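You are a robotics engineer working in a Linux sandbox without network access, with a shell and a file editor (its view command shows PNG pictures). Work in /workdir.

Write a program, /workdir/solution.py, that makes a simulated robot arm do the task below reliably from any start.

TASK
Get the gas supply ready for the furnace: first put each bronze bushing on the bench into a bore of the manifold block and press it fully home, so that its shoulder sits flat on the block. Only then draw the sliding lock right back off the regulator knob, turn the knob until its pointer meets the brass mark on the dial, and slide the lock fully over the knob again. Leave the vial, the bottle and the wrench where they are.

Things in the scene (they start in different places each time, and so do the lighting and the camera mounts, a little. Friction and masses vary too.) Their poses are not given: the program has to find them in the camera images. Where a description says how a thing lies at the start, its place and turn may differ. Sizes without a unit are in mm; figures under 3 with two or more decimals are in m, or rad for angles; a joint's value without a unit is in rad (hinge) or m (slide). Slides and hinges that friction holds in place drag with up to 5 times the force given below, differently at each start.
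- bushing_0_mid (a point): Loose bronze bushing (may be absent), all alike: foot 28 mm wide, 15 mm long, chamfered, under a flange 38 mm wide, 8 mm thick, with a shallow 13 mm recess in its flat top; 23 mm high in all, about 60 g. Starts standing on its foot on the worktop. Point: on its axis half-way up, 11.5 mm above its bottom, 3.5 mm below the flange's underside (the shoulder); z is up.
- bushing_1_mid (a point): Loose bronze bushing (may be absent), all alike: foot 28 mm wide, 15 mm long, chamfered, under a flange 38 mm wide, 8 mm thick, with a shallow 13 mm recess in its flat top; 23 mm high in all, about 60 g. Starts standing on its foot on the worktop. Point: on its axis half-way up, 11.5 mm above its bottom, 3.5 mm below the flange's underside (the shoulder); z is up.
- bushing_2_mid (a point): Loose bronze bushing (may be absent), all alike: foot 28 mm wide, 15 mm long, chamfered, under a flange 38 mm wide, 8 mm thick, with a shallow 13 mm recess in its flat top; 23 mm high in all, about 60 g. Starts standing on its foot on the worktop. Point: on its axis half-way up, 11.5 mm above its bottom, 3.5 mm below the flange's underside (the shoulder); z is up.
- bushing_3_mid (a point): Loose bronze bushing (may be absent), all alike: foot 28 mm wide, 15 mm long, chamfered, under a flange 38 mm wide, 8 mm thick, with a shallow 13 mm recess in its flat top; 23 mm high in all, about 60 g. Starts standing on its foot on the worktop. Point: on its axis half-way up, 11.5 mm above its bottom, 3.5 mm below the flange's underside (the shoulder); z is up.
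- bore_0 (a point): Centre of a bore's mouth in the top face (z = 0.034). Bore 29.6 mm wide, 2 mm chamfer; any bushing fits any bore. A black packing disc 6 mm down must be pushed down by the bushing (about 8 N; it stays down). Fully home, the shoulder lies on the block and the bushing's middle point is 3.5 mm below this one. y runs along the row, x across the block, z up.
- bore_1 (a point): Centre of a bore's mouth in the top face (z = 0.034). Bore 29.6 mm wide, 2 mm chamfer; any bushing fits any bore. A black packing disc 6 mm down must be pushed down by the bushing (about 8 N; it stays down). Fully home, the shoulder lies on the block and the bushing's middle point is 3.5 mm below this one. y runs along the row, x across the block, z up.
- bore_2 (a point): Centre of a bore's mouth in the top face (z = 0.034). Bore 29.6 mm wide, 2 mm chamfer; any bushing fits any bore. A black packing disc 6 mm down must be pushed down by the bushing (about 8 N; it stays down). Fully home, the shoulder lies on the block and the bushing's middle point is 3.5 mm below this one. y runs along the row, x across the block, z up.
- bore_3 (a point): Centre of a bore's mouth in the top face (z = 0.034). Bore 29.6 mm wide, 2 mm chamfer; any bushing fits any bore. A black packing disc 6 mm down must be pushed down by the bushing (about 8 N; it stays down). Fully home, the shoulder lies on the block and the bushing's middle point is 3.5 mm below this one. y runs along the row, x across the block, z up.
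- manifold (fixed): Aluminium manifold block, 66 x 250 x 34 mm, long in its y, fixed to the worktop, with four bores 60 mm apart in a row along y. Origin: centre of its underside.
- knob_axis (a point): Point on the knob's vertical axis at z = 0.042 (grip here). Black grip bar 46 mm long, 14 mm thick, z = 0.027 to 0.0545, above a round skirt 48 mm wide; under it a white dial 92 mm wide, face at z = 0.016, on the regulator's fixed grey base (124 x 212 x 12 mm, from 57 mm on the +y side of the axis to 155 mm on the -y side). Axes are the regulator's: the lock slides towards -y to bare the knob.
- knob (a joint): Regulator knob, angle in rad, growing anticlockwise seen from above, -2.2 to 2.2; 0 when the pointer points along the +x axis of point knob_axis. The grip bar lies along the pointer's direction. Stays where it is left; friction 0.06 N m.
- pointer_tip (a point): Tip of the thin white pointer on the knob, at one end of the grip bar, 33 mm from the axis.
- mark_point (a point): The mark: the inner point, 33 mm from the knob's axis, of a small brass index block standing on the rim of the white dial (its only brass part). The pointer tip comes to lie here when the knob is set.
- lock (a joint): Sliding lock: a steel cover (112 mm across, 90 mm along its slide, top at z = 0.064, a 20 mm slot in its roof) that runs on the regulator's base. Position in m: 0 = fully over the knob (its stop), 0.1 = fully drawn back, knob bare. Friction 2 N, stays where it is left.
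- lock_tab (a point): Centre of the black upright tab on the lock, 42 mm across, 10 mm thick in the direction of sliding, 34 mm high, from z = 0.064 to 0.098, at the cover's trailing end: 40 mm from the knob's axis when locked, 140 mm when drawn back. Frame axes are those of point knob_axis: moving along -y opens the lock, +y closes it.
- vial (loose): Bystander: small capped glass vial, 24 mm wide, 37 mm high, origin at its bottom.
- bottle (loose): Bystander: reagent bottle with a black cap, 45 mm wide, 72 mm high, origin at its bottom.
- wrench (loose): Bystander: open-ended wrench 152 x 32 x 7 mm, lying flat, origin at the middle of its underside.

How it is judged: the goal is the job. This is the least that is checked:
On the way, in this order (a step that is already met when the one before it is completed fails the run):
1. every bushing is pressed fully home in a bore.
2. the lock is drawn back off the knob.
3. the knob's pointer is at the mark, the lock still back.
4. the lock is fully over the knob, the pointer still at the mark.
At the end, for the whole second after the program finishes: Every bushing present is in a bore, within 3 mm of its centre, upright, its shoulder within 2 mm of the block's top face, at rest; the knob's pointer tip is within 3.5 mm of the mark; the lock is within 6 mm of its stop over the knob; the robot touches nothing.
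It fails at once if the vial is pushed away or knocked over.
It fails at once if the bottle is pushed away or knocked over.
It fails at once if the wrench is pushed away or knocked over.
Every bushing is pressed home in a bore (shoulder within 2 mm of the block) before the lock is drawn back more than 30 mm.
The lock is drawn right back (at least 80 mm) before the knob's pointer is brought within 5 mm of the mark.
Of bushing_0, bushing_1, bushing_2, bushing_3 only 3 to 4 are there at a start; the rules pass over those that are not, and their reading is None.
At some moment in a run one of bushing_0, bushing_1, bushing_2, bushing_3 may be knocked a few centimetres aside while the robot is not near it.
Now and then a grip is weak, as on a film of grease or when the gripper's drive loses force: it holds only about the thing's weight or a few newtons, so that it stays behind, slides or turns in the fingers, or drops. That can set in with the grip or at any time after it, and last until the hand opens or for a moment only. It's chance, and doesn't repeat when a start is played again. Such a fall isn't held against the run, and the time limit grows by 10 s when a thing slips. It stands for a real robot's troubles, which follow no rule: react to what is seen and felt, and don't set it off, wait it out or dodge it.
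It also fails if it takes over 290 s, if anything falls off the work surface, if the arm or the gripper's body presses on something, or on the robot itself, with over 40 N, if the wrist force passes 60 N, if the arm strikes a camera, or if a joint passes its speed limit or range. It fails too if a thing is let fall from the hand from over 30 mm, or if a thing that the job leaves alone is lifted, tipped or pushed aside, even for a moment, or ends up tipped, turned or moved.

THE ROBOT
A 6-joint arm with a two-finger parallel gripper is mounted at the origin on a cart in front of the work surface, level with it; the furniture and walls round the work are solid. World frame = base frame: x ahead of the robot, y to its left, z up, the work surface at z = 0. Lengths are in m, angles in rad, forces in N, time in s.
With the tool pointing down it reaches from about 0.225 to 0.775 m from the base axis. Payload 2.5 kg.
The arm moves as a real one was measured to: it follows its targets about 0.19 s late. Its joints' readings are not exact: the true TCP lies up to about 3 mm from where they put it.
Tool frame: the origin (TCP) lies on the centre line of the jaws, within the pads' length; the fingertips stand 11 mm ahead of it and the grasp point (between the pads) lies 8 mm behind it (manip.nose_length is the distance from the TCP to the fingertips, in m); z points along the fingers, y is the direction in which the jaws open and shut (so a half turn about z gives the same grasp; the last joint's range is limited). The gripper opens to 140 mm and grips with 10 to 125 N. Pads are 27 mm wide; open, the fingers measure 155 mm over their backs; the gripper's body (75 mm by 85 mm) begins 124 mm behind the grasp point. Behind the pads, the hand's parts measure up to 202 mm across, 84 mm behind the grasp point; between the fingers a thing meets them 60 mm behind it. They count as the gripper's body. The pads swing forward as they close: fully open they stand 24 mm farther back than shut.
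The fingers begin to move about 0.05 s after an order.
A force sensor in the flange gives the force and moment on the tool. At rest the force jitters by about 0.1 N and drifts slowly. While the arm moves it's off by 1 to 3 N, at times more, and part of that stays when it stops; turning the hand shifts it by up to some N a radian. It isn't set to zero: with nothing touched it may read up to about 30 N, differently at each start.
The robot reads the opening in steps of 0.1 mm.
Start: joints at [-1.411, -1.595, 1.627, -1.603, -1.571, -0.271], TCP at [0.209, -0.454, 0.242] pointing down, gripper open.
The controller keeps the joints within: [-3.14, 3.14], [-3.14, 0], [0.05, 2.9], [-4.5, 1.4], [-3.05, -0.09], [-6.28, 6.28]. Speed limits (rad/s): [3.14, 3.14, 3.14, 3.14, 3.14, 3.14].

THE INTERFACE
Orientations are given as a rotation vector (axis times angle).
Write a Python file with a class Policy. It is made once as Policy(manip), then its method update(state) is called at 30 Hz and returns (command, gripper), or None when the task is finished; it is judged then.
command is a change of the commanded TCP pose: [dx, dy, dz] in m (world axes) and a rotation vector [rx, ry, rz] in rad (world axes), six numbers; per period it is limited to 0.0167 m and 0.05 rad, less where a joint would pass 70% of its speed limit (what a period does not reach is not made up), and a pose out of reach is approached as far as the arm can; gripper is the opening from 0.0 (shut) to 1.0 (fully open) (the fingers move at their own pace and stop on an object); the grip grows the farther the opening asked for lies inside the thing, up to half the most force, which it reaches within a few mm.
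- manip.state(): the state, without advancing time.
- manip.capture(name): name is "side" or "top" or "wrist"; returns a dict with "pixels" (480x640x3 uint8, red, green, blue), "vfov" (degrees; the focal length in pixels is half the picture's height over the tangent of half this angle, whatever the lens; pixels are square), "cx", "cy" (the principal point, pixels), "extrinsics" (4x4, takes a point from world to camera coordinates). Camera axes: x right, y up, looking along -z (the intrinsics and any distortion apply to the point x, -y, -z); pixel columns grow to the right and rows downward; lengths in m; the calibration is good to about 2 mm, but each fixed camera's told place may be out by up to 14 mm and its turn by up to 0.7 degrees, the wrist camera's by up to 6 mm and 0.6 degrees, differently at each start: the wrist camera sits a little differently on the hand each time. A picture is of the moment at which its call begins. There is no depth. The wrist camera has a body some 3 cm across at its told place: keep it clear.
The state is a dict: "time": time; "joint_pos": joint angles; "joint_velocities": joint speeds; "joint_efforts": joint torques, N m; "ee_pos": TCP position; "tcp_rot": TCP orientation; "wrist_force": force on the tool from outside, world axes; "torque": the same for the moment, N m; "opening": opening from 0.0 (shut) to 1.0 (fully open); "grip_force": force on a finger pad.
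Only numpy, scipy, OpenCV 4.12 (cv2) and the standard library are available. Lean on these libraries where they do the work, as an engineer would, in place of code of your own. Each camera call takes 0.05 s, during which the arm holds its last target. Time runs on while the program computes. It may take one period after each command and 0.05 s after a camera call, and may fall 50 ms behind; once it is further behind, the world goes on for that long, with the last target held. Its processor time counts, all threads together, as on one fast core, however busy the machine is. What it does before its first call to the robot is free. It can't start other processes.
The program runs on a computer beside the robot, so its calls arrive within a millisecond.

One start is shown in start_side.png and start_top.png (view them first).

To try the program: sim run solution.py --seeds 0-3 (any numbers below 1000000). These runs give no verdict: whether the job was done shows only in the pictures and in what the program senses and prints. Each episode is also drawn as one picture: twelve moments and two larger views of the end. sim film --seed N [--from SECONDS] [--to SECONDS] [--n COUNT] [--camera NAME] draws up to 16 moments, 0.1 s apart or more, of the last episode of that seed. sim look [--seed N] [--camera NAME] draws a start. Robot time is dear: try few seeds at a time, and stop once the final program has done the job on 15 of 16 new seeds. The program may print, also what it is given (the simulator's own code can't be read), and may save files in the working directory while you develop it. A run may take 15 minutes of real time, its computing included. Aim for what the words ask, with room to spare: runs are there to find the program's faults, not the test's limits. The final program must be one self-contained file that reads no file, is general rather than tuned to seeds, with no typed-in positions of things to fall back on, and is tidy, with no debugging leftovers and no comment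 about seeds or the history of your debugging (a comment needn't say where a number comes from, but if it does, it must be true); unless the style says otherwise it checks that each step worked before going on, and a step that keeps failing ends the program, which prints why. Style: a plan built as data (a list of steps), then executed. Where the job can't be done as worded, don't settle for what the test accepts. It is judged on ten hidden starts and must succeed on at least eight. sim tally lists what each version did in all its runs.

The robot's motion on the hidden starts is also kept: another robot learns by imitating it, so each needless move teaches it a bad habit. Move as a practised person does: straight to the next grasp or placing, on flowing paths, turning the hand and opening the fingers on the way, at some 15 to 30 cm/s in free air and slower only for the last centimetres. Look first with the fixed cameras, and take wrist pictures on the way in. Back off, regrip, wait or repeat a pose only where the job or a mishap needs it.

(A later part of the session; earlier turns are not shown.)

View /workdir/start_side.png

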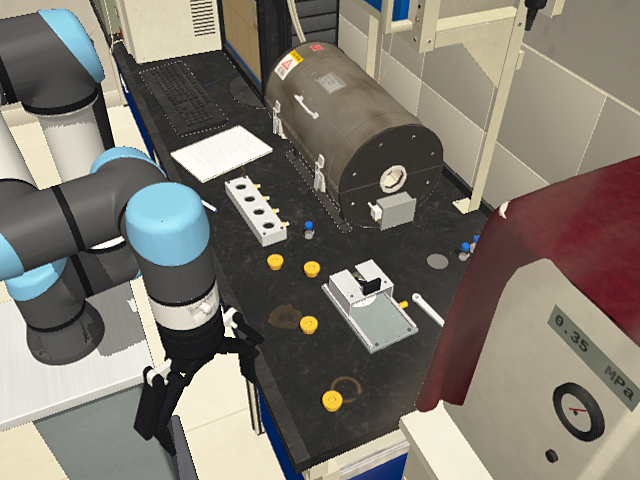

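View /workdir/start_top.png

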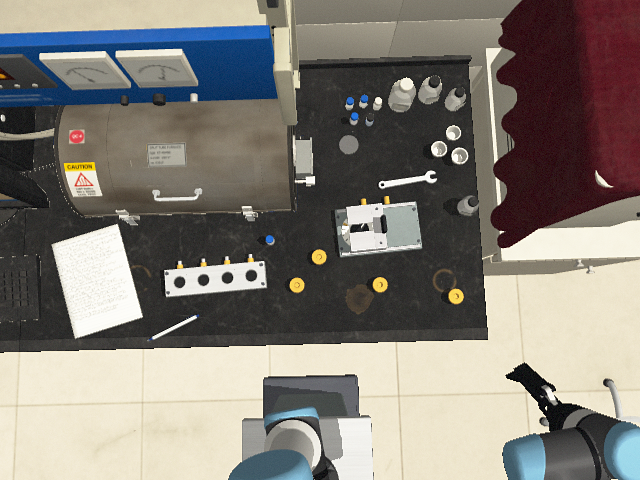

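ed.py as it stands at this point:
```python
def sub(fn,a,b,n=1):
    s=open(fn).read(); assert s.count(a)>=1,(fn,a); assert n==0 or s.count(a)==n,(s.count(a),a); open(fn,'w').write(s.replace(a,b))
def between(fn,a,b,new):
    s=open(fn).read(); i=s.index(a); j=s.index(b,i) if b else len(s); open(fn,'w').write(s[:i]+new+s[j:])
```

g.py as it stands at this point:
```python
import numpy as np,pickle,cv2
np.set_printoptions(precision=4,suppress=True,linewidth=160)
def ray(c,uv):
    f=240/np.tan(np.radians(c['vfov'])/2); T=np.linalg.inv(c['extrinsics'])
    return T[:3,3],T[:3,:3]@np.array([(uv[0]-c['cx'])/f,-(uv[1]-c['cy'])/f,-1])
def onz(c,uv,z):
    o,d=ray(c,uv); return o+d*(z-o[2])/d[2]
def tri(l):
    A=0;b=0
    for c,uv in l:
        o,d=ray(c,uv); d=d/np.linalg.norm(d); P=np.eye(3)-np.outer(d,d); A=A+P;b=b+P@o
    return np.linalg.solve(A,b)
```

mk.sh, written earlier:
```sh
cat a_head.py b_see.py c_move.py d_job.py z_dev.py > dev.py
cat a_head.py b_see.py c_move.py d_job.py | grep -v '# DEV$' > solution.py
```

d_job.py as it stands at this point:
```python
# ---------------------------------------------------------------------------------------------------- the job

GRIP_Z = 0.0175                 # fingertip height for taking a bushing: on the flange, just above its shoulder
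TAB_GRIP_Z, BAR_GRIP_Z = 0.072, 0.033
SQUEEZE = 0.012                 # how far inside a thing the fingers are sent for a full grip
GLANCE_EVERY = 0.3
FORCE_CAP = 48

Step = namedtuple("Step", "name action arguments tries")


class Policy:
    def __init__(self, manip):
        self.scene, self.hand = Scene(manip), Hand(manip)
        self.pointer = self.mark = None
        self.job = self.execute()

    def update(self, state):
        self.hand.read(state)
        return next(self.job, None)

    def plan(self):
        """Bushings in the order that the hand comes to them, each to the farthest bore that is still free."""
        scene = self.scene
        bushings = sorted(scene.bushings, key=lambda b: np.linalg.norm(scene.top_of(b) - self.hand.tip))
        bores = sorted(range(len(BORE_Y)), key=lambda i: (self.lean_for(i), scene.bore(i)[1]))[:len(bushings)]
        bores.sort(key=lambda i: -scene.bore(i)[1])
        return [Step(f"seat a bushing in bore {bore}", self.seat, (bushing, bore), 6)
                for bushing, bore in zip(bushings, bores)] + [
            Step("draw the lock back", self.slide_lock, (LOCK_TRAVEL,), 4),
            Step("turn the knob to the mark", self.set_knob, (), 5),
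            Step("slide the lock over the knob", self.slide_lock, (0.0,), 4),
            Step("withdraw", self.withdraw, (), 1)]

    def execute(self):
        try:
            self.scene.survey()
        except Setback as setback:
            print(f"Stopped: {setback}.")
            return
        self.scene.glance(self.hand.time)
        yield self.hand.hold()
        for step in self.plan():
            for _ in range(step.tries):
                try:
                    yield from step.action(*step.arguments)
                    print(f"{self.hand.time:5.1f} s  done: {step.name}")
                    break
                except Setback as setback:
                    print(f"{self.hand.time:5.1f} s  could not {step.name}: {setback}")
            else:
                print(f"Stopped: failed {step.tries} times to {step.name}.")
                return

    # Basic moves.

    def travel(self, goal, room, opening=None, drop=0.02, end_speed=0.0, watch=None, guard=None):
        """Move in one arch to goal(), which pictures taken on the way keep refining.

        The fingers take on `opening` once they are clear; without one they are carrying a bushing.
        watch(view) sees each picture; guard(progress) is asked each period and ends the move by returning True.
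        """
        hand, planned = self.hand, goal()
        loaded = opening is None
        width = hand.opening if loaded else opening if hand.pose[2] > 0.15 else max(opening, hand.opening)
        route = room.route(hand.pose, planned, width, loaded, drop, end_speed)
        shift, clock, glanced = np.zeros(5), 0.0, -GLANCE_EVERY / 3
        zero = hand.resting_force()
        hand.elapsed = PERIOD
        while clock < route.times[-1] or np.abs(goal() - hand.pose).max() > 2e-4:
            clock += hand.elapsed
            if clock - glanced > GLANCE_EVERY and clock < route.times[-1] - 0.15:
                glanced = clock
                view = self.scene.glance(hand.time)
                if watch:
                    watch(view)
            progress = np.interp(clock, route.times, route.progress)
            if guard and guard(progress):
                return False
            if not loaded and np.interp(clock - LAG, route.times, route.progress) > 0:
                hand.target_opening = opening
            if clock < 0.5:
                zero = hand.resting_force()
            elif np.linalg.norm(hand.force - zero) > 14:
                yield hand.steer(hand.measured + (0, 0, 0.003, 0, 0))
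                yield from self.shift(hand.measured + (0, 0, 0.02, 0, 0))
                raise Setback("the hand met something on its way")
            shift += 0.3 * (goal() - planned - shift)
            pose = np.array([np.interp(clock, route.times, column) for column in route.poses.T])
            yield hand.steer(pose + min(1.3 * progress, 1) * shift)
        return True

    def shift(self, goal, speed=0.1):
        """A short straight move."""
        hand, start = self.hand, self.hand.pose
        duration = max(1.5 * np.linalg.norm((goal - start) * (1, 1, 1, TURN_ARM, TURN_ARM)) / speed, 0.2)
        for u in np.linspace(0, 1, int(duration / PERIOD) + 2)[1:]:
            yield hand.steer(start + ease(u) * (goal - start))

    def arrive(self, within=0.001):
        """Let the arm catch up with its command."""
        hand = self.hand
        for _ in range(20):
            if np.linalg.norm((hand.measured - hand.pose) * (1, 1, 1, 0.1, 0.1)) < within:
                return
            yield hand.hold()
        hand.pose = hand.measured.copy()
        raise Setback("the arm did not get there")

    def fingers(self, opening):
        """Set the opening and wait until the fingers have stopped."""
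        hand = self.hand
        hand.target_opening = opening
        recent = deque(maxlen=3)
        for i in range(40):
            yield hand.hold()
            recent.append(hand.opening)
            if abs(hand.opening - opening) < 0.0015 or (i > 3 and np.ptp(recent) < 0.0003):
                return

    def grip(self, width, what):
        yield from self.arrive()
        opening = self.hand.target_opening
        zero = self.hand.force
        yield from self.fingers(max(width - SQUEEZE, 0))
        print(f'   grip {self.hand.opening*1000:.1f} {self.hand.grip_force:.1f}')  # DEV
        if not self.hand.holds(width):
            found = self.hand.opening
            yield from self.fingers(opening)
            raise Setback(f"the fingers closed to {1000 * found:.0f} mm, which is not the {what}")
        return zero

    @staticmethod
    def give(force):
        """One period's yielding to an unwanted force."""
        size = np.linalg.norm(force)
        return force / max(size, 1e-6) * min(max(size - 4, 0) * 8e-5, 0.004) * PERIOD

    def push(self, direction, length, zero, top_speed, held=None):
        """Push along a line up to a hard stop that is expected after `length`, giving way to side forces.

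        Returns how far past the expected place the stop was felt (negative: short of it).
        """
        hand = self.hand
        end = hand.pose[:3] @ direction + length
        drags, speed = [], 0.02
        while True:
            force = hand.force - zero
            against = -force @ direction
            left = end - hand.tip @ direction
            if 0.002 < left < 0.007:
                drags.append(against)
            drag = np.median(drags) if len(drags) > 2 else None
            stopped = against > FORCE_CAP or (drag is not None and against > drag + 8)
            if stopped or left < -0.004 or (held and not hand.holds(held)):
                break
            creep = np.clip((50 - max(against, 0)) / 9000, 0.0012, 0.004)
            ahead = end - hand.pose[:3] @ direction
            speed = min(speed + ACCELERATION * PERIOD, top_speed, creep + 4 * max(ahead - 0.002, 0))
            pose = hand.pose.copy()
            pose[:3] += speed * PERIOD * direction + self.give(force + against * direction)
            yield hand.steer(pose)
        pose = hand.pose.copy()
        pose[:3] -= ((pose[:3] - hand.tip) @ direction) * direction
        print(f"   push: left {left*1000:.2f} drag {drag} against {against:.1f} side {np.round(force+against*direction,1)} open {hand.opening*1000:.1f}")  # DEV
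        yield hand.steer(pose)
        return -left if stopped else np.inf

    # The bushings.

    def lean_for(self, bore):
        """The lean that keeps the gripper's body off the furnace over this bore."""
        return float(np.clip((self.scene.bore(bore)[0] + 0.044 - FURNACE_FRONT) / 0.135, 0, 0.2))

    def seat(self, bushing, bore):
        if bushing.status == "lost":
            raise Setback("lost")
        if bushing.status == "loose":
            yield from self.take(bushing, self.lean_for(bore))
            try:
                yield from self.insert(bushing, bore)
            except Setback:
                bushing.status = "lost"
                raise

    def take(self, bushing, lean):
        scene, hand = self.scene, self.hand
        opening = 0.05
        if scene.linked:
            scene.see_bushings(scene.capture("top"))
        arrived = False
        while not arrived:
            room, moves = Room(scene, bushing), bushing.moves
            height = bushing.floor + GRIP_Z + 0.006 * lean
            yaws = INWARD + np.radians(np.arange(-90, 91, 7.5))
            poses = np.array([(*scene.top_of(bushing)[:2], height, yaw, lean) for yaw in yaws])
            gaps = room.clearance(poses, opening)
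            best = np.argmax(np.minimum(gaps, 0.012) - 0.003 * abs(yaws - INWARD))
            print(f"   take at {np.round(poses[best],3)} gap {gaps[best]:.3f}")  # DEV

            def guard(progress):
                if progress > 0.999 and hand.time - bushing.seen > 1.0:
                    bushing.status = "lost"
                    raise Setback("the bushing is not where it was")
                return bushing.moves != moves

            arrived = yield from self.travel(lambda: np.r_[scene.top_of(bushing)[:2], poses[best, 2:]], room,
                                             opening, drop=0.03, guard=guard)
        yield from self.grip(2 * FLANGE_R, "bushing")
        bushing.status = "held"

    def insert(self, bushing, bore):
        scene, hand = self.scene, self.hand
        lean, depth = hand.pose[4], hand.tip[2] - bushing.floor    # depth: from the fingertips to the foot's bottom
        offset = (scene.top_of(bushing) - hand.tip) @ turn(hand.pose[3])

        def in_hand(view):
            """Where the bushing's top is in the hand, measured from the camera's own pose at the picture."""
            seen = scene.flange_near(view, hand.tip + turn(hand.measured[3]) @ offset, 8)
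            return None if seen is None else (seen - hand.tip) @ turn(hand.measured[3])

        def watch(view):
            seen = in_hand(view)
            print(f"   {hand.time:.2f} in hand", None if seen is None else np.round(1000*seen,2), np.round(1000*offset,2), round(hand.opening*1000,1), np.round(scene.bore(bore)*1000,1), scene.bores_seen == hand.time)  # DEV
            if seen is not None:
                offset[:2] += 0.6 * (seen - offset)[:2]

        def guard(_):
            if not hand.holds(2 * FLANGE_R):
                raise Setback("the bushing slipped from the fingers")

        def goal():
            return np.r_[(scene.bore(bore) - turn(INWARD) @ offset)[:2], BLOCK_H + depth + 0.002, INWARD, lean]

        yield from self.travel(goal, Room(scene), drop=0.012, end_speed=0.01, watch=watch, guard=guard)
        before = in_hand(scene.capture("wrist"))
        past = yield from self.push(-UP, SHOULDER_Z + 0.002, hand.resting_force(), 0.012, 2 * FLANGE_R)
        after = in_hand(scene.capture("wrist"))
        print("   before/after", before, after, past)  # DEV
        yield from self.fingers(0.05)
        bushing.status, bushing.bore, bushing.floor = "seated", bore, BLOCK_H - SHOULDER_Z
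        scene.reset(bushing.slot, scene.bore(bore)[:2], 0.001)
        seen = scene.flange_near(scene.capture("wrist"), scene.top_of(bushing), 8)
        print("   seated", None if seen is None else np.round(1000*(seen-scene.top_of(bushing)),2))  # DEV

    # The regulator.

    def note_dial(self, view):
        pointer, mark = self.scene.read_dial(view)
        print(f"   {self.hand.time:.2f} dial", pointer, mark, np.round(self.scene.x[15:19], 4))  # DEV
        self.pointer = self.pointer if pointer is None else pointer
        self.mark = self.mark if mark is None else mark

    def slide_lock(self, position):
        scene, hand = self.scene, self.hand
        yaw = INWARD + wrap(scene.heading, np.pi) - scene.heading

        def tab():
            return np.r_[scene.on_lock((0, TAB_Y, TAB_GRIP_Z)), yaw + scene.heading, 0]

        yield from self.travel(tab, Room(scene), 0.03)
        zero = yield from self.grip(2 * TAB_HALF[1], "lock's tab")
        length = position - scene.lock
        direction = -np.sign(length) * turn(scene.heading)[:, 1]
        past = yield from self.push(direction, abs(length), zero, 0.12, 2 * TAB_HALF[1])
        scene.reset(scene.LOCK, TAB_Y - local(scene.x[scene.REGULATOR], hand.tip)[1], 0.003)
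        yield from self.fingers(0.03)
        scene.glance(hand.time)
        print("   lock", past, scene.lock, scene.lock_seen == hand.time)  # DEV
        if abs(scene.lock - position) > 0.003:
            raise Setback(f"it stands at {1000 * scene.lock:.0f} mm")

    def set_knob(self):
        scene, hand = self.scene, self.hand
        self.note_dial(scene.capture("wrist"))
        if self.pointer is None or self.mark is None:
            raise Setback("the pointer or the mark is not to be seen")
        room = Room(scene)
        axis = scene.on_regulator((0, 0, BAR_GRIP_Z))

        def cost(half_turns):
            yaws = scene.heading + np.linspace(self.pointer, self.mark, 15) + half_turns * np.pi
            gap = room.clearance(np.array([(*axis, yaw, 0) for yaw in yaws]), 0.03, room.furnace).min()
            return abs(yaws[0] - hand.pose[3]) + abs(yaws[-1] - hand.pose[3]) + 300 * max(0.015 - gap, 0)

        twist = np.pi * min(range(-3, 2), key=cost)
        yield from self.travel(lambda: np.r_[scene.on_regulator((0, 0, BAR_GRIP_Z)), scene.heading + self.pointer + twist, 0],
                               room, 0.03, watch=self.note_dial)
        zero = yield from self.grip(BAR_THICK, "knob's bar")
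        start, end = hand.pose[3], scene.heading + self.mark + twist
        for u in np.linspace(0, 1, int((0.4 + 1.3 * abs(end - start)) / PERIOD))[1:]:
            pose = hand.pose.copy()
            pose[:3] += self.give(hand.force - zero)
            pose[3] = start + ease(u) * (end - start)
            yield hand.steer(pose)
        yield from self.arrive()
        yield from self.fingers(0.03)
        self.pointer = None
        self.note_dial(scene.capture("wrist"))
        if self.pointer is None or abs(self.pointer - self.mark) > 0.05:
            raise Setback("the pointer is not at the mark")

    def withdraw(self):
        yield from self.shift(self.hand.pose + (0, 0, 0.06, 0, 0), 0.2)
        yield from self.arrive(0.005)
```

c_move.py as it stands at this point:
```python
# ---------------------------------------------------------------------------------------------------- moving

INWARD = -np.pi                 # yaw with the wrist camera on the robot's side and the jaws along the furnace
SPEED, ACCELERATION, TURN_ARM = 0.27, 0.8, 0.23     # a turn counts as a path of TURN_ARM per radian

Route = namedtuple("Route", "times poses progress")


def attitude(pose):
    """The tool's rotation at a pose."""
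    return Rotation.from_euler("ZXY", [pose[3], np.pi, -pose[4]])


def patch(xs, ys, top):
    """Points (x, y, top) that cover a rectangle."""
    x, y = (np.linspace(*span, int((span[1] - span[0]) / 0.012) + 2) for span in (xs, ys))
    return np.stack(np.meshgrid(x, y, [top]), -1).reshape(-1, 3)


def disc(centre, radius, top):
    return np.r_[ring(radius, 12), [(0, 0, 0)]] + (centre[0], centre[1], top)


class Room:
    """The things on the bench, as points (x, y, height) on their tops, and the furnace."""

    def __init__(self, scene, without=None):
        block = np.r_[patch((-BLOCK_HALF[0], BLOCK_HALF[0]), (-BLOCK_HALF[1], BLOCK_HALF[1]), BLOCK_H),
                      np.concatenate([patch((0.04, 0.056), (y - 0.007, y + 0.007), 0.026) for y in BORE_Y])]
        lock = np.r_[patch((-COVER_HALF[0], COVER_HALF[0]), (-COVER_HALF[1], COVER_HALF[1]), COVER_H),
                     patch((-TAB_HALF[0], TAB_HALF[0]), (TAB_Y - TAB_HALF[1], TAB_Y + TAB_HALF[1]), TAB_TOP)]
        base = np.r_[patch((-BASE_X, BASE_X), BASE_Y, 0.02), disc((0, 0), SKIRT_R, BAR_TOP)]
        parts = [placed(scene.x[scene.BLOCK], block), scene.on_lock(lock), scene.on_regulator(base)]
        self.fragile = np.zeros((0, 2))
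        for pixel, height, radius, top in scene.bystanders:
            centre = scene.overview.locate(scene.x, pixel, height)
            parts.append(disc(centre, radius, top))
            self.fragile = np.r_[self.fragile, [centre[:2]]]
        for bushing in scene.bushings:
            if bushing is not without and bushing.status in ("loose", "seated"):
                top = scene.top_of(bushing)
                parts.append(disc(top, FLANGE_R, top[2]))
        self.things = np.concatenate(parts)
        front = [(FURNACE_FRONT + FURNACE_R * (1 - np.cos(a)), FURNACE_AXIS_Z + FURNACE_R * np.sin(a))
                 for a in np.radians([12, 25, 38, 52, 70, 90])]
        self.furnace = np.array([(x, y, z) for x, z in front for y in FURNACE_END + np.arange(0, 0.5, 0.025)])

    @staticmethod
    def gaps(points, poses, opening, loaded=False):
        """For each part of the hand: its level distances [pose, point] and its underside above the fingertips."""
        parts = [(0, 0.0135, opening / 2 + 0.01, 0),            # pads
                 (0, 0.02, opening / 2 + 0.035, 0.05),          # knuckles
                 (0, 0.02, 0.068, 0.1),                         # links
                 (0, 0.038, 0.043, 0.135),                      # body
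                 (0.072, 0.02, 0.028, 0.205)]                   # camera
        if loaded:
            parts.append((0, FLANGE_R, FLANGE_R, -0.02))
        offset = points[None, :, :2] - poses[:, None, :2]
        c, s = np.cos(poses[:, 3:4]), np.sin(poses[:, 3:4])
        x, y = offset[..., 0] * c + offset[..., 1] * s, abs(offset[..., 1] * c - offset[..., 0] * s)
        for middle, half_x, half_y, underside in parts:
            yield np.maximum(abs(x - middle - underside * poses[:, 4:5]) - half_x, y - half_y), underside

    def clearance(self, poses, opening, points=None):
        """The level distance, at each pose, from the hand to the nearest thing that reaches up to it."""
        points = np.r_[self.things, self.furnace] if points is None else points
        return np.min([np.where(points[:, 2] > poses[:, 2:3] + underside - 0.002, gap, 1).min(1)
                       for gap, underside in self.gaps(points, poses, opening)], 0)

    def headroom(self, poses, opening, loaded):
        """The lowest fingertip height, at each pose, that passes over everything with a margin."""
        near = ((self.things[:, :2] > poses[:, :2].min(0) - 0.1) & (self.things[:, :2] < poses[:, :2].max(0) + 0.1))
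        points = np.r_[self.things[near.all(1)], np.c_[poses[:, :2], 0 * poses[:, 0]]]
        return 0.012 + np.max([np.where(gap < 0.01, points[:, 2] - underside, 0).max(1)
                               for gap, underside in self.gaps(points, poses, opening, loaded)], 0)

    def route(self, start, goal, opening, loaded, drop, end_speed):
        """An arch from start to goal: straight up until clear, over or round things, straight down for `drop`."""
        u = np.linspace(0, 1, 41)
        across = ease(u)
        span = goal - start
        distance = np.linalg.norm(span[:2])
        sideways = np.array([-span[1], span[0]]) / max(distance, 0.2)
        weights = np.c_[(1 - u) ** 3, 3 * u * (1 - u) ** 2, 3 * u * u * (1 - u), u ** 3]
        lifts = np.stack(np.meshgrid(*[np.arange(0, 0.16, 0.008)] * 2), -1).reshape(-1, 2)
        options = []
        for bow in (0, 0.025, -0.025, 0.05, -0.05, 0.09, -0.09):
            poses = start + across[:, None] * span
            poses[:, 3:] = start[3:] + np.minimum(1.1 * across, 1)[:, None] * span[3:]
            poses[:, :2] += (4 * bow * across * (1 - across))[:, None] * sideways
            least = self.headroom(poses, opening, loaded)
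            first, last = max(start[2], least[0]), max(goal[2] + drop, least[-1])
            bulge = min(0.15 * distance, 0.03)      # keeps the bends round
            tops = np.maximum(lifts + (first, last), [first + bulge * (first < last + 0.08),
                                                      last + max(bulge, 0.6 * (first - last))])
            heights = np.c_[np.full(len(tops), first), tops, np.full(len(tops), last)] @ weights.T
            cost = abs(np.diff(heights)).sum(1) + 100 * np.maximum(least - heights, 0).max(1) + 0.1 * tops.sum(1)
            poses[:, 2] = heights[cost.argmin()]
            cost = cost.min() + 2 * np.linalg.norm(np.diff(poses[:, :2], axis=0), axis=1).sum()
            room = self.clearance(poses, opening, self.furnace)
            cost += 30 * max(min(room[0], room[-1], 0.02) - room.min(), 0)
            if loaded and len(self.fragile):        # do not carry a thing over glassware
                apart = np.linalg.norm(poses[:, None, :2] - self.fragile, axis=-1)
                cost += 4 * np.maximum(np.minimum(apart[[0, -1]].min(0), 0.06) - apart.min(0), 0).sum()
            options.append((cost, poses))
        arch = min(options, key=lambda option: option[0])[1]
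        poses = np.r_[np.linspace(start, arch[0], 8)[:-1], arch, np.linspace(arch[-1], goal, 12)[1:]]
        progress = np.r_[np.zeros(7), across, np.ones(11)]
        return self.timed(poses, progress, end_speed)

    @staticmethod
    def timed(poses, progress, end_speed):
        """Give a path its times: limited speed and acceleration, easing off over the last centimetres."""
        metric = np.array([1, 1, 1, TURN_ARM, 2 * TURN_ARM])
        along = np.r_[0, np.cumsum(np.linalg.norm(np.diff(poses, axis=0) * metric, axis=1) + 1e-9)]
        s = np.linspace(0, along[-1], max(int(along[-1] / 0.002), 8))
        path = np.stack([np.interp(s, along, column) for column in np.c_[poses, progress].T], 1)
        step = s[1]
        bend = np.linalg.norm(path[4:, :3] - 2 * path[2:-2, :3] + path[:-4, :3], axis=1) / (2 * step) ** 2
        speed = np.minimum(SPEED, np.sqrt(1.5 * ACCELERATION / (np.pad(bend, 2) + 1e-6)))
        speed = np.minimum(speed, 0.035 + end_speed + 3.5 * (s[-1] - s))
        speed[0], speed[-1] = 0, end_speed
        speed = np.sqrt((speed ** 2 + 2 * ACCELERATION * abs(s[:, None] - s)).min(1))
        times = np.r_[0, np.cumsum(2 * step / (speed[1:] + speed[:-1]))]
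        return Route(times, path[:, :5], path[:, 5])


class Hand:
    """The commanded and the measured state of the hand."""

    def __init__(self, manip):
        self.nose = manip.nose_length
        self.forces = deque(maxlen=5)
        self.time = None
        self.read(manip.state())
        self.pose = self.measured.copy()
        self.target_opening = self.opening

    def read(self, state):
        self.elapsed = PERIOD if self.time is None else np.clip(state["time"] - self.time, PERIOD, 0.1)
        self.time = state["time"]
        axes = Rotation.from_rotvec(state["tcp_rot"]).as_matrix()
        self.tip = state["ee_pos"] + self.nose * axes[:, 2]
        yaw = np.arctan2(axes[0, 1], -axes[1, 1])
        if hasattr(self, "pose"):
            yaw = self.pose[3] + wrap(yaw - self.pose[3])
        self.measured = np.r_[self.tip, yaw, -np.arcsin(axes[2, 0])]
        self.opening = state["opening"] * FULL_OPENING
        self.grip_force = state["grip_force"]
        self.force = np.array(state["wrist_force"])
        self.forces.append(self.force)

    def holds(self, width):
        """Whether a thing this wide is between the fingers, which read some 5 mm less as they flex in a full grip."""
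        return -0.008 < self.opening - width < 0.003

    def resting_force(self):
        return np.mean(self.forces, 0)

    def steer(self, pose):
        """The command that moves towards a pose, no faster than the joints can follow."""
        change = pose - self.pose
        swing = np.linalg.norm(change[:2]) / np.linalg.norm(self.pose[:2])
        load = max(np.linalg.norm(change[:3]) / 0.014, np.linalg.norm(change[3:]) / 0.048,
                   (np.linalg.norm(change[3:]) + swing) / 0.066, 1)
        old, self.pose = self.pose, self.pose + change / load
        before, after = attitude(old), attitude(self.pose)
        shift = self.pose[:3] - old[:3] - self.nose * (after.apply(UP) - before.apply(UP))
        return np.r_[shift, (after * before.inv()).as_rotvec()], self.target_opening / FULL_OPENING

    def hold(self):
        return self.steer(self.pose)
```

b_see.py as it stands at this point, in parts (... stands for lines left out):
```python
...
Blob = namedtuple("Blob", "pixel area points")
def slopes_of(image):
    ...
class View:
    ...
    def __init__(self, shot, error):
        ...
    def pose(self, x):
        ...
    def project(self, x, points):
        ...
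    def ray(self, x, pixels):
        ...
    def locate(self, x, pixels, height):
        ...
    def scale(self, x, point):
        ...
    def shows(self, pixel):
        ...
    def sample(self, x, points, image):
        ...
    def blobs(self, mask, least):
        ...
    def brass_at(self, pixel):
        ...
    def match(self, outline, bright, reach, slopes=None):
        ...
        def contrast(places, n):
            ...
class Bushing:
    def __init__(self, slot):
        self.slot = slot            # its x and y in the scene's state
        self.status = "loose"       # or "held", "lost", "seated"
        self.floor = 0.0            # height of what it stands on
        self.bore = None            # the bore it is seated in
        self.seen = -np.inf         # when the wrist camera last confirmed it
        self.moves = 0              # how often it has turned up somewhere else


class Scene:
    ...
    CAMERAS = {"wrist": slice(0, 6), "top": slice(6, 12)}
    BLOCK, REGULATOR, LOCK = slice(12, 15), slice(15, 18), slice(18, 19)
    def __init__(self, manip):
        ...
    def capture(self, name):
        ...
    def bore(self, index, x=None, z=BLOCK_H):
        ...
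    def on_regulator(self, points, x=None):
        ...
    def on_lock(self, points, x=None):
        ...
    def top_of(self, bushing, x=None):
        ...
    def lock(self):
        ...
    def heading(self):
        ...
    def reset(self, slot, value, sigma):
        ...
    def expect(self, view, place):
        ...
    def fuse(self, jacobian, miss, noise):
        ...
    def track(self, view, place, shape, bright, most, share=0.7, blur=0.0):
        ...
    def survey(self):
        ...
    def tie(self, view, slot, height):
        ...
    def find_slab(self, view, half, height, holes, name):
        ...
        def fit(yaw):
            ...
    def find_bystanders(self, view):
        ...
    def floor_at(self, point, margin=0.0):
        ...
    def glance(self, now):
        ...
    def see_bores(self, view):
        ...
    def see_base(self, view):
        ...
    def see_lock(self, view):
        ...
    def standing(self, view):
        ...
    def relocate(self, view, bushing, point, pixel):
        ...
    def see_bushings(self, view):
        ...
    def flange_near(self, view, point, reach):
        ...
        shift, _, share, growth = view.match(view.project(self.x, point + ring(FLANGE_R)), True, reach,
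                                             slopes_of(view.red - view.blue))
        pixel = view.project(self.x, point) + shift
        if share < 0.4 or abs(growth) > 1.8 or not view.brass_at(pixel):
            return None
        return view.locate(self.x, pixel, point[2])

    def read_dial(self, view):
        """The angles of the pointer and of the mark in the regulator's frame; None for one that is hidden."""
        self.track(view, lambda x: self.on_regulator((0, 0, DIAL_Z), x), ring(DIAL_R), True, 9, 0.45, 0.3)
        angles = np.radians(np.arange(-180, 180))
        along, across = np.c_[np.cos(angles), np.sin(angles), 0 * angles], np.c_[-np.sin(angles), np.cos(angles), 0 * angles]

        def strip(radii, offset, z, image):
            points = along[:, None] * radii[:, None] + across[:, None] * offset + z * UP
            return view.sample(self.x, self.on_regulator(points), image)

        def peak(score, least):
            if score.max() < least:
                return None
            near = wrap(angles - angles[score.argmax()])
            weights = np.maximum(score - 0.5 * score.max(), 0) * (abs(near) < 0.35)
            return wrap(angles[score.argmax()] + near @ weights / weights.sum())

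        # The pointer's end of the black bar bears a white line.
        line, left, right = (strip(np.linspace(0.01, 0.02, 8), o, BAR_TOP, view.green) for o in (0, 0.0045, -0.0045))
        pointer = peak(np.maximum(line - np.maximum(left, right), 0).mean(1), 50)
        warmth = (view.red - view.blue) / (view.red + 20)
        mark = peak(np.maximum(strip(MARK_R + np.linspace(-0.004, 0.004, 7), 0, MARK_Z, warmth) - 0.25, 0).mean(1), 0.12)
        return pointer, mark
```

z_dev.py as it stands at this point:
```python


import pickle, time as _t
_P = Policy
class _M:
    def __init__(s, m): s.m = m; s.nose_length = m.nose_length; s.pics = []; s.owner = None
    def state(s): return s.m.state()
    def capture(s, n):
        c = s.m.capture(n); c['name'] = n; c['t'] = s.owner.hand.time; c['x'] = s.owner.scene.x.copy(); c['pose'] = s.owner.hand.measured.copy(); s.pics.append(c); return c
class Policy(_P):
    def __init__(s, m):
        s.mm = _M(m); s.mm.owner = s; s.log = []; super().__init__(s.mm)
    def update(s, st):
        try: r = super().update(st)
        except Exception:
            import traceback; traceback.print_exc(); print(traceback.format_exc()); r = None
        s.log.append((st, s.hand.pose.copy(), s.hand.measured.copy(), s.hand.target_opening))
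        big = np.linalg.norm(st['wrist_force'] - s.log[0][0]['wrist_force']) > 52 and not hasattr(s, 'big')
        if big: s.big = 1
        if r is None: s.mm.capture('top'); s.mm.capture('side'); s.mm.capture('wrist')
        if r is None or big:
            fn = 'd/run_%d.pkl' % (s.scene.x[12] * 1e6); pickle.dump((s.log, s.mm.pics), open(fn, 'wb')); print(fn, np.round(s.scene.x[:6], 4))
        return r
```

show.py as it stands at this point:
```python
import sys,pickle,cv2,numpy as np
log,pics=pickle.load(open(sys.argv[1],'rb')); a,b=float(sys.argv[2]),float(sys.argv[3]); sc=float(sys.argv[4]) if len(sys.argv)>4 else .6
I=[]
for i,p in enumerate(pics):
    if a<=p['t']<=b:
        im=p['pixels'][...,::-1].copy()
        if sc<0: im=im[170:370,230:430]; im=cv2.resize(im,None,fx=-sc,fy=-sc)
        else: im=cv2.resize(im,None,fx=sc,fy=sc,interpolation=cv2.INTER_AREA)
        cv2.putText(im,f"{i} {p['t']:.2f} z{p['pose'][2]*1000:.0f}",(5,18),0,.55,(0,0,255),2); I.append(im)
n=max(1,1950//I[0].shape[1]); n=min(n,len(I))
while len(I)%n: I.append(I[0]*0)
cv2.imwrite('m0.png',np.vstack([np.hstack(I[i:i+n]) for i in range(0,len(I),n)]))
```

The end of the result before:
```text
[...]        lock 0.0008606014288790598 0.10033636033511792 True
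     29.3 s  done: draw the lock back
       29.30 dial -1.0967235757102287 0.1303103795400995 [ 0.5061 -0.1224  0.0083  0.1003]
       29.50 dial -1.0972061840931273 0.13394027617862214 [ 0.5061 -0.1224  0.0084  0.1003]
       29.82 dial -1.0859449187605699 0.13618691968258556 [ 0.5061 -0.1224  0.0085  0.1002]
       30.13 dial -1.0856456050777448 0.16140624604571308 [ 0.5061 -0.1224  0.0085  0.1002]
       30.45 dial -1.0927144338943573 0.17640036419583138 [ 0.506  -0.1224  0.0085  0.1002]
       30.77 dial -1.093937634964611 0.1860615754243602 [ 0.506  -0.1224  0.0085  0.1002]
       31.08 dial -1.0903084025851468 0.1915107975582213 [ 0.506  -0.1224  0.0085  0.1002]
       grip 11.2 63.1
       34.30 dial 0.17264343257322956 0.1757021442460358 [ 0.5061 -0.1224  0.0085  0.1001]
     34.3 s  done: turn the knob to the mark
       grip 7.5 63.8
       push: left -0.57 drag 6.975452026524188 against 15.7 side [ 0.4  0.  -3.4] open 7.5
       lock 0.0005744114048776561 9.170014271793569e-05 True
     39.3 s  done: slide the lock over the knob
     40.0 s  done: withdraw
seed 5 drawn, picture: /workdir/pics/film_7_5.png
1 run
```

```bash
cd /workdir; rm -f d/run_*; python3 - <<'E'
from ed import *
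between('d_job.py',"    def push(","    # The bushings.",'''    def push(self, direction, length, zero, top_speed, slack=0.002, firm=0.0, held=None):
        """Push along a line up to a hard stop that is expected after `length`, give or take `slack`.

        The hand gives way to side forces. The stop is felt as a force well above the sliding drag, and at least
        `firm`. Returns how far past the expected place it came (negative: short of it), or None if it never did.
        """
        hand = self.hand
        end = hand.pose[:3] @ direction + length
        drags, speed = [0.0], 0.02
        while True:
            force = hand.force - zero
            against = -force @ direction
            left = end - hand.tip @ direction
            if slack < left < slack + 0.005:
                drags.append(against)
            enough = min(max(np.median(drags) + 10, firm), FORCE_CAP) if left < slack else FORCE_CAP
            if against > enough or left < -slack - 0.002 or (held and not hand.holds(held)):
                break
            creep = np.clip((FORCE_CAP + 4 - against) / 7000, 0.0015, 0.006)
            ahead = end - hand.pose[:3] @ direction
            speed = min(speed + ACCELERATION * PERIOD, top_speed, creep + 4 * max(ahead - slack, 0))
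            speed = creep if against > 20 else speed
            pose = hand.pose.copy()
            pose[:3] += speed * PERIOD * direction + self.give(force + against * direction)
            yield hand.steer(pose)
        pose = hand.pose.copy()
        pose[:3] -= ((pose[:3] - hand.tip) @ direction) * direction
        print(f"   push: left {left*1000:.2f} drag {np.median(drags):.1f} against {against:.1f} side {np.round(force+against*direction,1)} open {hand.opening*1000:.1f}")  # DEV
        yield hand.steer(pose)
        return -left if against > enough else None

''')
between('d_job.py',"    def seat(","    def take(",'''    def seat(self, bushing, bore):
        """Bring a bushing from wherever it is now to being fully home."""
        if bushing.status == "lost":
            yield from self.recover(bushing)
        if bushing.status == "loose":
            yield from self.take(bushing, self.lean_for(bore))
            yield from self.insert(bushing, bore)
        if bushing.status == "entered":
            yield from self.press(bushing)

    def recover(self, bushing):
        raise Setback("lost")
        yield

''')
between('d_job.py',"        yield from self.grip(2 * FLANGE_R","    # The regulator.",'''        yield from self.grip(2 * FLANGE_R, "bushing")

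    def insert(self, bushing, bore):
        """Carry the gripped bushing to a bore, push it in and let go."""
        scene, hand = self.scene, self.hand
        bushing.status = "lost"                                     # until it is seen in the bore
        lean, depth = hand.pose[4], hand.tip[2] - bushing.floor     # depth: from the fingertips to the foot's bottom
        offset = (scene.top_of(bushing) - hand.tip) @ turn(hand.pose[3])

        def in_hand(view):
            seen = scene.flange_near(view, hand.tip + turn(hand.measured[3]) @ offset, 9)
            return None if seen is None else (seen - hand.tip) @ turn(hand.measured[3])

        def watch(view):
            seen = in_hand(view)
            print(f"   {hand.time:.2f} in hand", None if seen is None else np.round(1000*seen,2), round(hand.opening*1000,1), round(hand.grip_force,1), np.round(scene.bore(bore)*1000,1), scene.bores_seen == hand.time)  # DEV
            if seen is not None:
                offset[:2] += 0.6 * (seen - offset)[:2]

        def guard(_):
            if not hand.holds(2 * FLANGE_R):
                raise Setback("the bushing slipped from the fingers")

        def goal():
            return np.r_[(scene.bore(bore) - turn(INWARD) @ offset)[:2], BLOCK_H + depth + 0.002, INWARD, lean]

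        yield from self.travel(goal, Room(scene), drop=0.012, end_speed=0.015, watch=watch, guard=guard)
        past = yield from self.push(-UP, SHOULDER_Z + 0.002, hand.resting_force(), 0.02, held=2 * FLANGE_R)
        seen = in_hand(scene.capture("wrist"))
        firm = seen is not None and np.linalg.norm(seen - offset) < 0.0008
        print("   after", None if seen is None else np.round(1000*(seen-offset),2), past)  # DEV
        yield from self.fingers(BUSHING_OPENING)
        error = scene.seat_error(scene.capture("wrist"), bore)
        print("   seat error", error)  # DEV
        if error is None:
            raise Setback("the bushing did not enter the bore")
        home = firm and past is not None and abs(past) < 0.0015 and error < 0.0015
        scene.put_in_bore(bushing, bore, home)

    def press(self, bushing):
        """Press a bushing that stands in a bore fully home with the fingertips."""
        scene, hand = self.scene, self.hand
        home = BLOCK_H + BUSHING_H - SHOULDER_Z
        above = np.r_[scene.bore(bushing.bore)[:2], home + SHOULDER_Z - DISC_DEPTH + 0.005, INWARD,
                      self.lean_for(bushing.bore)]
        if np.linalg.norm((hand.pose - above)[:2]) < 0.004:
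            yield from self.shift(above)
        else:
            yield from self.travel(lambda: above, Room(scene), BUSHING_OPENING, drop=0.01)
        yield from self.arrive(0.002)
        yield from self.fingers(0.016)
        past = yield from self.push(-UP, above[2] - home, hand.resting_force(), 0.02, slack=0.004, firm=25)
        yield from self.shift(hand.pose + (0, 0, 0.012, 0, 0))
        yield from self.fingers(BUSHING_OPENING)
        error = scene.seat_error(scene.capture("wrist"), bushing.bore)
        print("   pressed", past, error)  # DEV
        if past is None or abs(past) > 0.004 or error is None or error > 0.002:
            bushing.status, bushing.bore = "lost", None
            raise Setback("pressing did not bring the bushing home")
        scene.put_in_bore(bushing, bushing.bore, True)

''')
sub('d_job.py',"        opening = 0.05\n","        opening = BUSHING_OPENING\n")
sub('d_job.py',"GLANCE_EVERY =","BUSHING_OPENING, NARROW_OPENING = 0.05, 0.03\nGLANCE_EVERY =")
between('d_job.py',"    def slide_lock(","    def withdraw",'''    def slide_lock(self, position):
        """Take the lock by its tab, with the jaws along the slide, and move it to one of its stops."""
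        scene, hand = self.scene, self.hand

        def tab():
            return np.r_[scene.on_lock((0, TAB_Y, TAB_GRIP_Z)), INWARD + wrap(scene.heading, np.pi), 0]

        def hand_position():
            return TAB_Y - local(scene.x[scene.REGULATOR], hand.tip)[1]

        if np.linalg.norm((hand.pose - tab())[:3]) > 0.015:     # else the fingers are still astride it
            yield from self.travel(tab, Room(scene), NARROW_OPENING)
        zero = yield from self.grip(2 * TAB_HALF[1], "lock's tab")
        direction = turn(scene.heading)[:, 1] * (-1 if position else 1)
        past = yield from self.push(direction, abs(position - hand_position()), zero, 0.15, held=2 * TAB_HALF[1])
        scene.reset(scene.LOCK, hand_position(), 0.001)
        yield from self.fingers(NARROW_OPENING)
        scene.glance(hand.time)
        print("   lock", past, scene.lock, scene.lock_seen == hand.time)  # DEV
        if past is None or abs(scene.lock - position) > 0.003:
            scene.reset(scene.LOCK, hand_position(), 0.004)
            raise Setback(f"it stopped at about {1000 * scene.lock:.0f} mm")

    def set_knob(self):
        """Take the knob by its bar and turn it, within its range, until the pointer meets the mark."""
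        scene, hand = self.scene, self.hand
        self.note_dial(scene.capture("wrist"))
        if self.pointer is None or self.mark is None:
            yield from self.travel(lambda: np.r_[scene.on_regulator((0, 0, 0.13)), INWARD, 0], Room(scene),
                                   BUSHING_OPENING, drop=0, watch=self.note_dial)
            yield from self.arrive()
            self.note_dial(scene.glance(hand.time))
            if self.pointer is None or self.mark is None:
                raise Setback("the pointer or the mark is not to be seen")
        room = Room(scene)

        def grasp(angle, half_turns):
            return np.r_[scene.on_regulator((0, 0, BAR_GRIP_Z)), scene.heading + angle + half_turns * np.pi, 0]

        def cost(half_turns):
            sweep = np.linspace(grasp(self.pointer, half_turns), grasp(self.mark, half_turns), 15)
            gap = room.clearance(sweep, NARROW_OPENING, room.furnace).min()
            beyond = max(YAW_RANGE[0] - sweep[:, 3].min(), sweep[:, 3].max() - YAW_RANGE[1], 0)
            return abs(sweep[0, 3] - hand.pose[3]) + abs(sweep[-1, 3] - INWARD) + 300 * max(0.015 - gap, beyond, 0)

        half_turns = min(range(-3, 2), key=cost)
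        away = hand.pose - grasp(self.pointer, half_turns)
        if np.linalg.norm(away[:3]) < 0.005 and abs(away[3]) < 0.8:     # the fingers are still astride it
            yield from self.shift(grasp(self.pointer, half_turns), 0.2)
        else:
            yield from self.travel(lambda: grasp(self.pointer, half_turns), room, NARROW_OPENING, watch=self.note_dial)
        zero = yield from self.grip(BAR_THICK, "knob's bar")
        start, end = hand.pose[3], grasp(self.mark, half_turns)[3]
        for u in np.linspace(0, 1, int(max(0.5, 1.15 * abs(end - start)) / PERIOD))[1:]:
            if not hand.holds(BAR_THICK):
                break
            pose = hand.pose.copy()
            pose[:3] += self.give(hand.force - zero)
            pose[3] = start + ease(u) * (end - start)
            yield hand.steer(pose)
        yield from self.arrive()
        print("   knob force", np.round(hand.force - zero, 1), hand.opening)  # DEV
        yield from self.fingers(max(NARROW_OPENING, hand.opening + 0.01))
        self.pointer = None
        self.note_dial(scene.capture("wrist"))
        if self.pointer is None or abs(self.pointer - self.mark) > 0.04:
            raise Setback("the pointer is not at the mark")

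''')
sub('c_move.py',"SPEED, ACC","YAW_RANGE = (-5.6, 1.0)         # what the last joint allows everywhere over the bench\nSPEED, ACC")
sub('b_see.py',"    def read_dial(",'''    def seat_error(self, view, bore):
        """How far a bushing in this bore appears from its seated place, or None if none stands in it."""
        seated = self.bore(bore, z=BLOCK_H + BUSHING_H - SHOULDER_Z)
        seen = self.flange_near(view, seated + 0.004 * UP, 9)
        if seen is None:
            return None
        error = np.linalg.norm(view.locate(self.x, view.project(self.x, seen), seated[2]) - seated)
        return error if error < 0.006 else None

    def put_in_bore(self, bushing, bore, home):
        bushing.status, bushing.bore, bushing.floor = "seated" if home else "entered", bore, BLOCK_H - SHOULDER_Z
        self.reset(bushing.slot, self.bore(bore)[:2], 0.001)

    def read_dial(''')
sub('b_see.py','# or "held", "lost", "seated"','# or "lost", "entered" (in a bore but not home), "seated"')
sub('c_move.py','bushing.status in ("loose", "seated")','bushing.status != "lost"')
sub('z_dev.py',"fn = 'd/run_%d.pkl' % (s.scene.x[12] * 1e6); pickle.dump((s.log, s.mm.pics), open(fn, 'wb'))","fn = 'd/run_%d.pkl' % (s.scene.x[12] * 1e6); pickle.dump((s.log, [dict(p, pixels=cv2.imencode('.jpg', p['pixels'], [1, 97, cv2.IMWRITE_JPEG_SAMPLING_FACTOR, cv2.IMWRITE_JPEG_SAMPLING_FACTOR_444])[1]) for p in s.mm.pics]), open(fn, 'wb'))")
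sub('show.py',"log,pics=pickle.load(open(sys.argv[1],'rb'));","from g import load\nlog,pics=load(sys.argv[1]);")
open('g.py','a').write("def load(fn):\n    log,pics=pickle.load(open(fn,'rb'))\n    for p in pics: p['pixels']=cv2.imdecode(p['pixels'],1)\n    return log,pics\n")
E
sh mk.sh; sim run dev.py --seeds 0-1
```

```text
seed 0: ran (10.3 s, 0.07 s of it while the program computed)
  peaks (forces smoothed over 0.04 s; joint_speed as a share of its limit): {'wrist_N': 20.69, 'joint_speed': 0.45}
  printed:
       take at [ 0.43  -0.387  0.018 -3.142  0.   ] gap 0.057
       grip 32.9 61.6
       3.82 in hand [ 0.57 -0.24  4.8 ] 32.9 61.3 [538.5 347.8  34. ] False
       4.13 in hand [ 0.56 -0.37  4.8 ] 32.9 61.3 [538.4 347.9  34. ] False
       4.45 in hand None 32.9 61.4 [538.3 347.6  34. ] False
       4.77 in hand [ 0.6  -0.47  4.8 ] 32.9 61.4 [536.9 348.   34. ] False
       5.08 in hand None 32.9 61.4 [536.7 346.4  34. ] False
       5.40 in hand [0.67 0.13 4.8 ] 32.9 61.4 [536.9 346.1  34. ] False
       5.72 in hand [ 0.62 -0.04  4.8 ] 32.9 61.4 [536.6 346.7  34. ] True
       6.03 in hand [0.74 0.11 4.8 ] 32.9 61.4 [536.  346.9  34. ] True
       6.35 in hand [0.76 0.29 4.8 ] 32.9 61.4 [536. 347.  34.] True
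       6.67 in hand None 32.9 61.4 [536. 347.  34.] True
       push: left 0.14 drag 6.8 against 18.1 side [-6.2 -3.3  0. ] open 32.9
       after None -0.00013507018340041393
       seat error None
      8.8 s  could not seat a bushing in bore 3: the bushing did not enter the bore
      8.8 s  could not seat a bushing in bore 3: lost
      8.8 s  could not seat a bushing in bore 3: lost
      8.8 s  could not seat a bushing in bore 3: lost
      8.8 s  could not seat a bushing in bore 3: lost
      8.8 s  could not seat a bushing in bore 3: lost
    Stopped: failed 6 times to seat a bushing in bore 3.
    d/run_510350.pkl [ 0.0021 -0.0049  0.0016  0.0003  0.008   0.0073]
seed 1: ran (34.48 s, 0.07 s of it while the program computed)
  peaks (forces smoothed over 0.04 s; joint_speed as a share of its limit): {'wrist_N': 23.04, 'joint_speed': 0.45}
  printed:
       take at [ 0.501 -0.104  0.018 -3.142  0.   ] gap 0.023
       grip 33.0 61.2
       4.32 in hand None 32.9 61.3 [539.2 203.5  34. ] False
       4.63 in hand [ 0.2  -0.    4.82] 32.9 61.4 [539.1 203.4  34. ] True
       4.95 in hand [-0.35  0.05  4.82] 32.9 61.4 [539.4 203.4  34. ] True
       5.27 in hand [0.79 0.83 4.82] 32.9 61.4 [538.9 203.3  34. ] True
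       5.58 in hand [1.   0.24 4.82] 32.9 61.4 [538.8 203.5  34. ] True
       push: left 0.15 drag 6.9 against 18.2 side [-7.4 -2.1  0. ] open 32.9
       after [0.21 0.14 0.  ] -0.00015216254888970188
       seat error 0.00012696039473341012
      7.7 s  done: seat a bushing in bore 2
       take at [ 0.535 -0.044  0.018 -3.142  0.   ] gap 0.019
       grip 32.9 61.3
       10.17 in hand [0.26 0.93 4.74] 32.9 61.3 [555.1 144.9  34. ] True
       10.48 in hand [0.39 0.98 4.74] 32.9 61.3 [555.1 145.   34. ] True
       10.80 in hand [0.26 0.96 4.74] 32.9 61.4 [555.1 144.9  34. ] True
       11.12 in hand [0.53 0.74 4.74] 32.9 61.4 [555.  145.1  34. ] True
       push: left 0.10 drag 7.2 against 17.5 side [-8.3 -1.2  0. ] open 32.9
       after [0.17 0.09 0.  ] -0.00010426102520154357
       seat error 0.0002099045709765784
     13.1 s  done: seat a bushing in bore 1
       take at [ 0.444  0.037  0.018 -3.142  0.   ] gap 0.031
       grip 32.9 60.9
       15.22 in hand [0.66 1.   4.83] 32.8 61.3 [571.2  87.3  34. ] False
       15.53 in hand [0.56 1.1  4.83] 32.8 61.4 [571.2  87.3  34. ] False
       15.85 in hand [0.89 1.07 4.83] 32.8 61.4 [571.2  87.2  34. ] True
       push: left 0.45 drag 7.8 against 18.9 side [-10.1  -0.2   0. ] open 32.8
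       after [-0.05 -0.12 -0.  ] -0.00045470327170819835
       seat error 4.718461866197722e-05
     17.9 s  done: seat a bushing in bore 0
       grip 7.6 63.7
       push: left -0.34 drag 8.4 against 18.5 side [-1.8  0.4  6.3] open 7.6
       lock 0.00033897344178308864 0.1003087011503238 True
     22.5 s  done: draw the lock back
       22.52 dial -1.160485434148711 0.5120000683718908 [ 0.6398 -0.0846 -0.2168  0.1003]
       22.72 dial -1.1620419718084123 0.5115261806924396 [ 0.6398 -0.0846 -0.2169  0.1003]
       23.03 dial -1.1537657828376944 0.5237399028510934 [ 0.6398 -0.0846 -0.2169  0.1003]
       23.35 dial -1.1560562769733198 0.5362863770704376 [ 0.6398 -0.0845 -0.2168  0.1003]
       23.67 dial -1.169950409325721 0.550556586508713 [ 0.6397 -0.0843 -0.2166  0.1002]
       23.98 dial -1.1706971237141248 0.5625428325079751 [ 0.6396 -0.0842 -0.2165  0.1002]
       24.30 dial -1.1794357430354652 0.5807418371647559 [ 0.6396 -0.0842 -0.2165  0.1002]
       grip 11.2 63.2
       knob force [-1.4 -5.7  2.4] 0.01122
       27.58 dial 0.5750381595039897 0.540745480175167 [ 0.6398 -0.0842 -0.2167  0.1002]
     27.6 s  done: turn the knob to the mark
       grip 7.6 63.8
       push: left -0.83 drag 8.1 against 18.3 side [-3.1  0.7  2.4] open 7.5
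       lock 0.0008337859129083358 3.6548806606802993e-05 True
     32.4 s  done: slide the lock over the knob
     33.0 s  done: withdraw
    d/run_547294.pkl [-0.005  -0.0034  0.0011 -0.0009  0.0012  0.0061]
seed 0 drawn, picture: /workdir/pics/film_9_0.png
seed 1 drawn, picture: /workdir/pics/film_9_1.png
2 run
```

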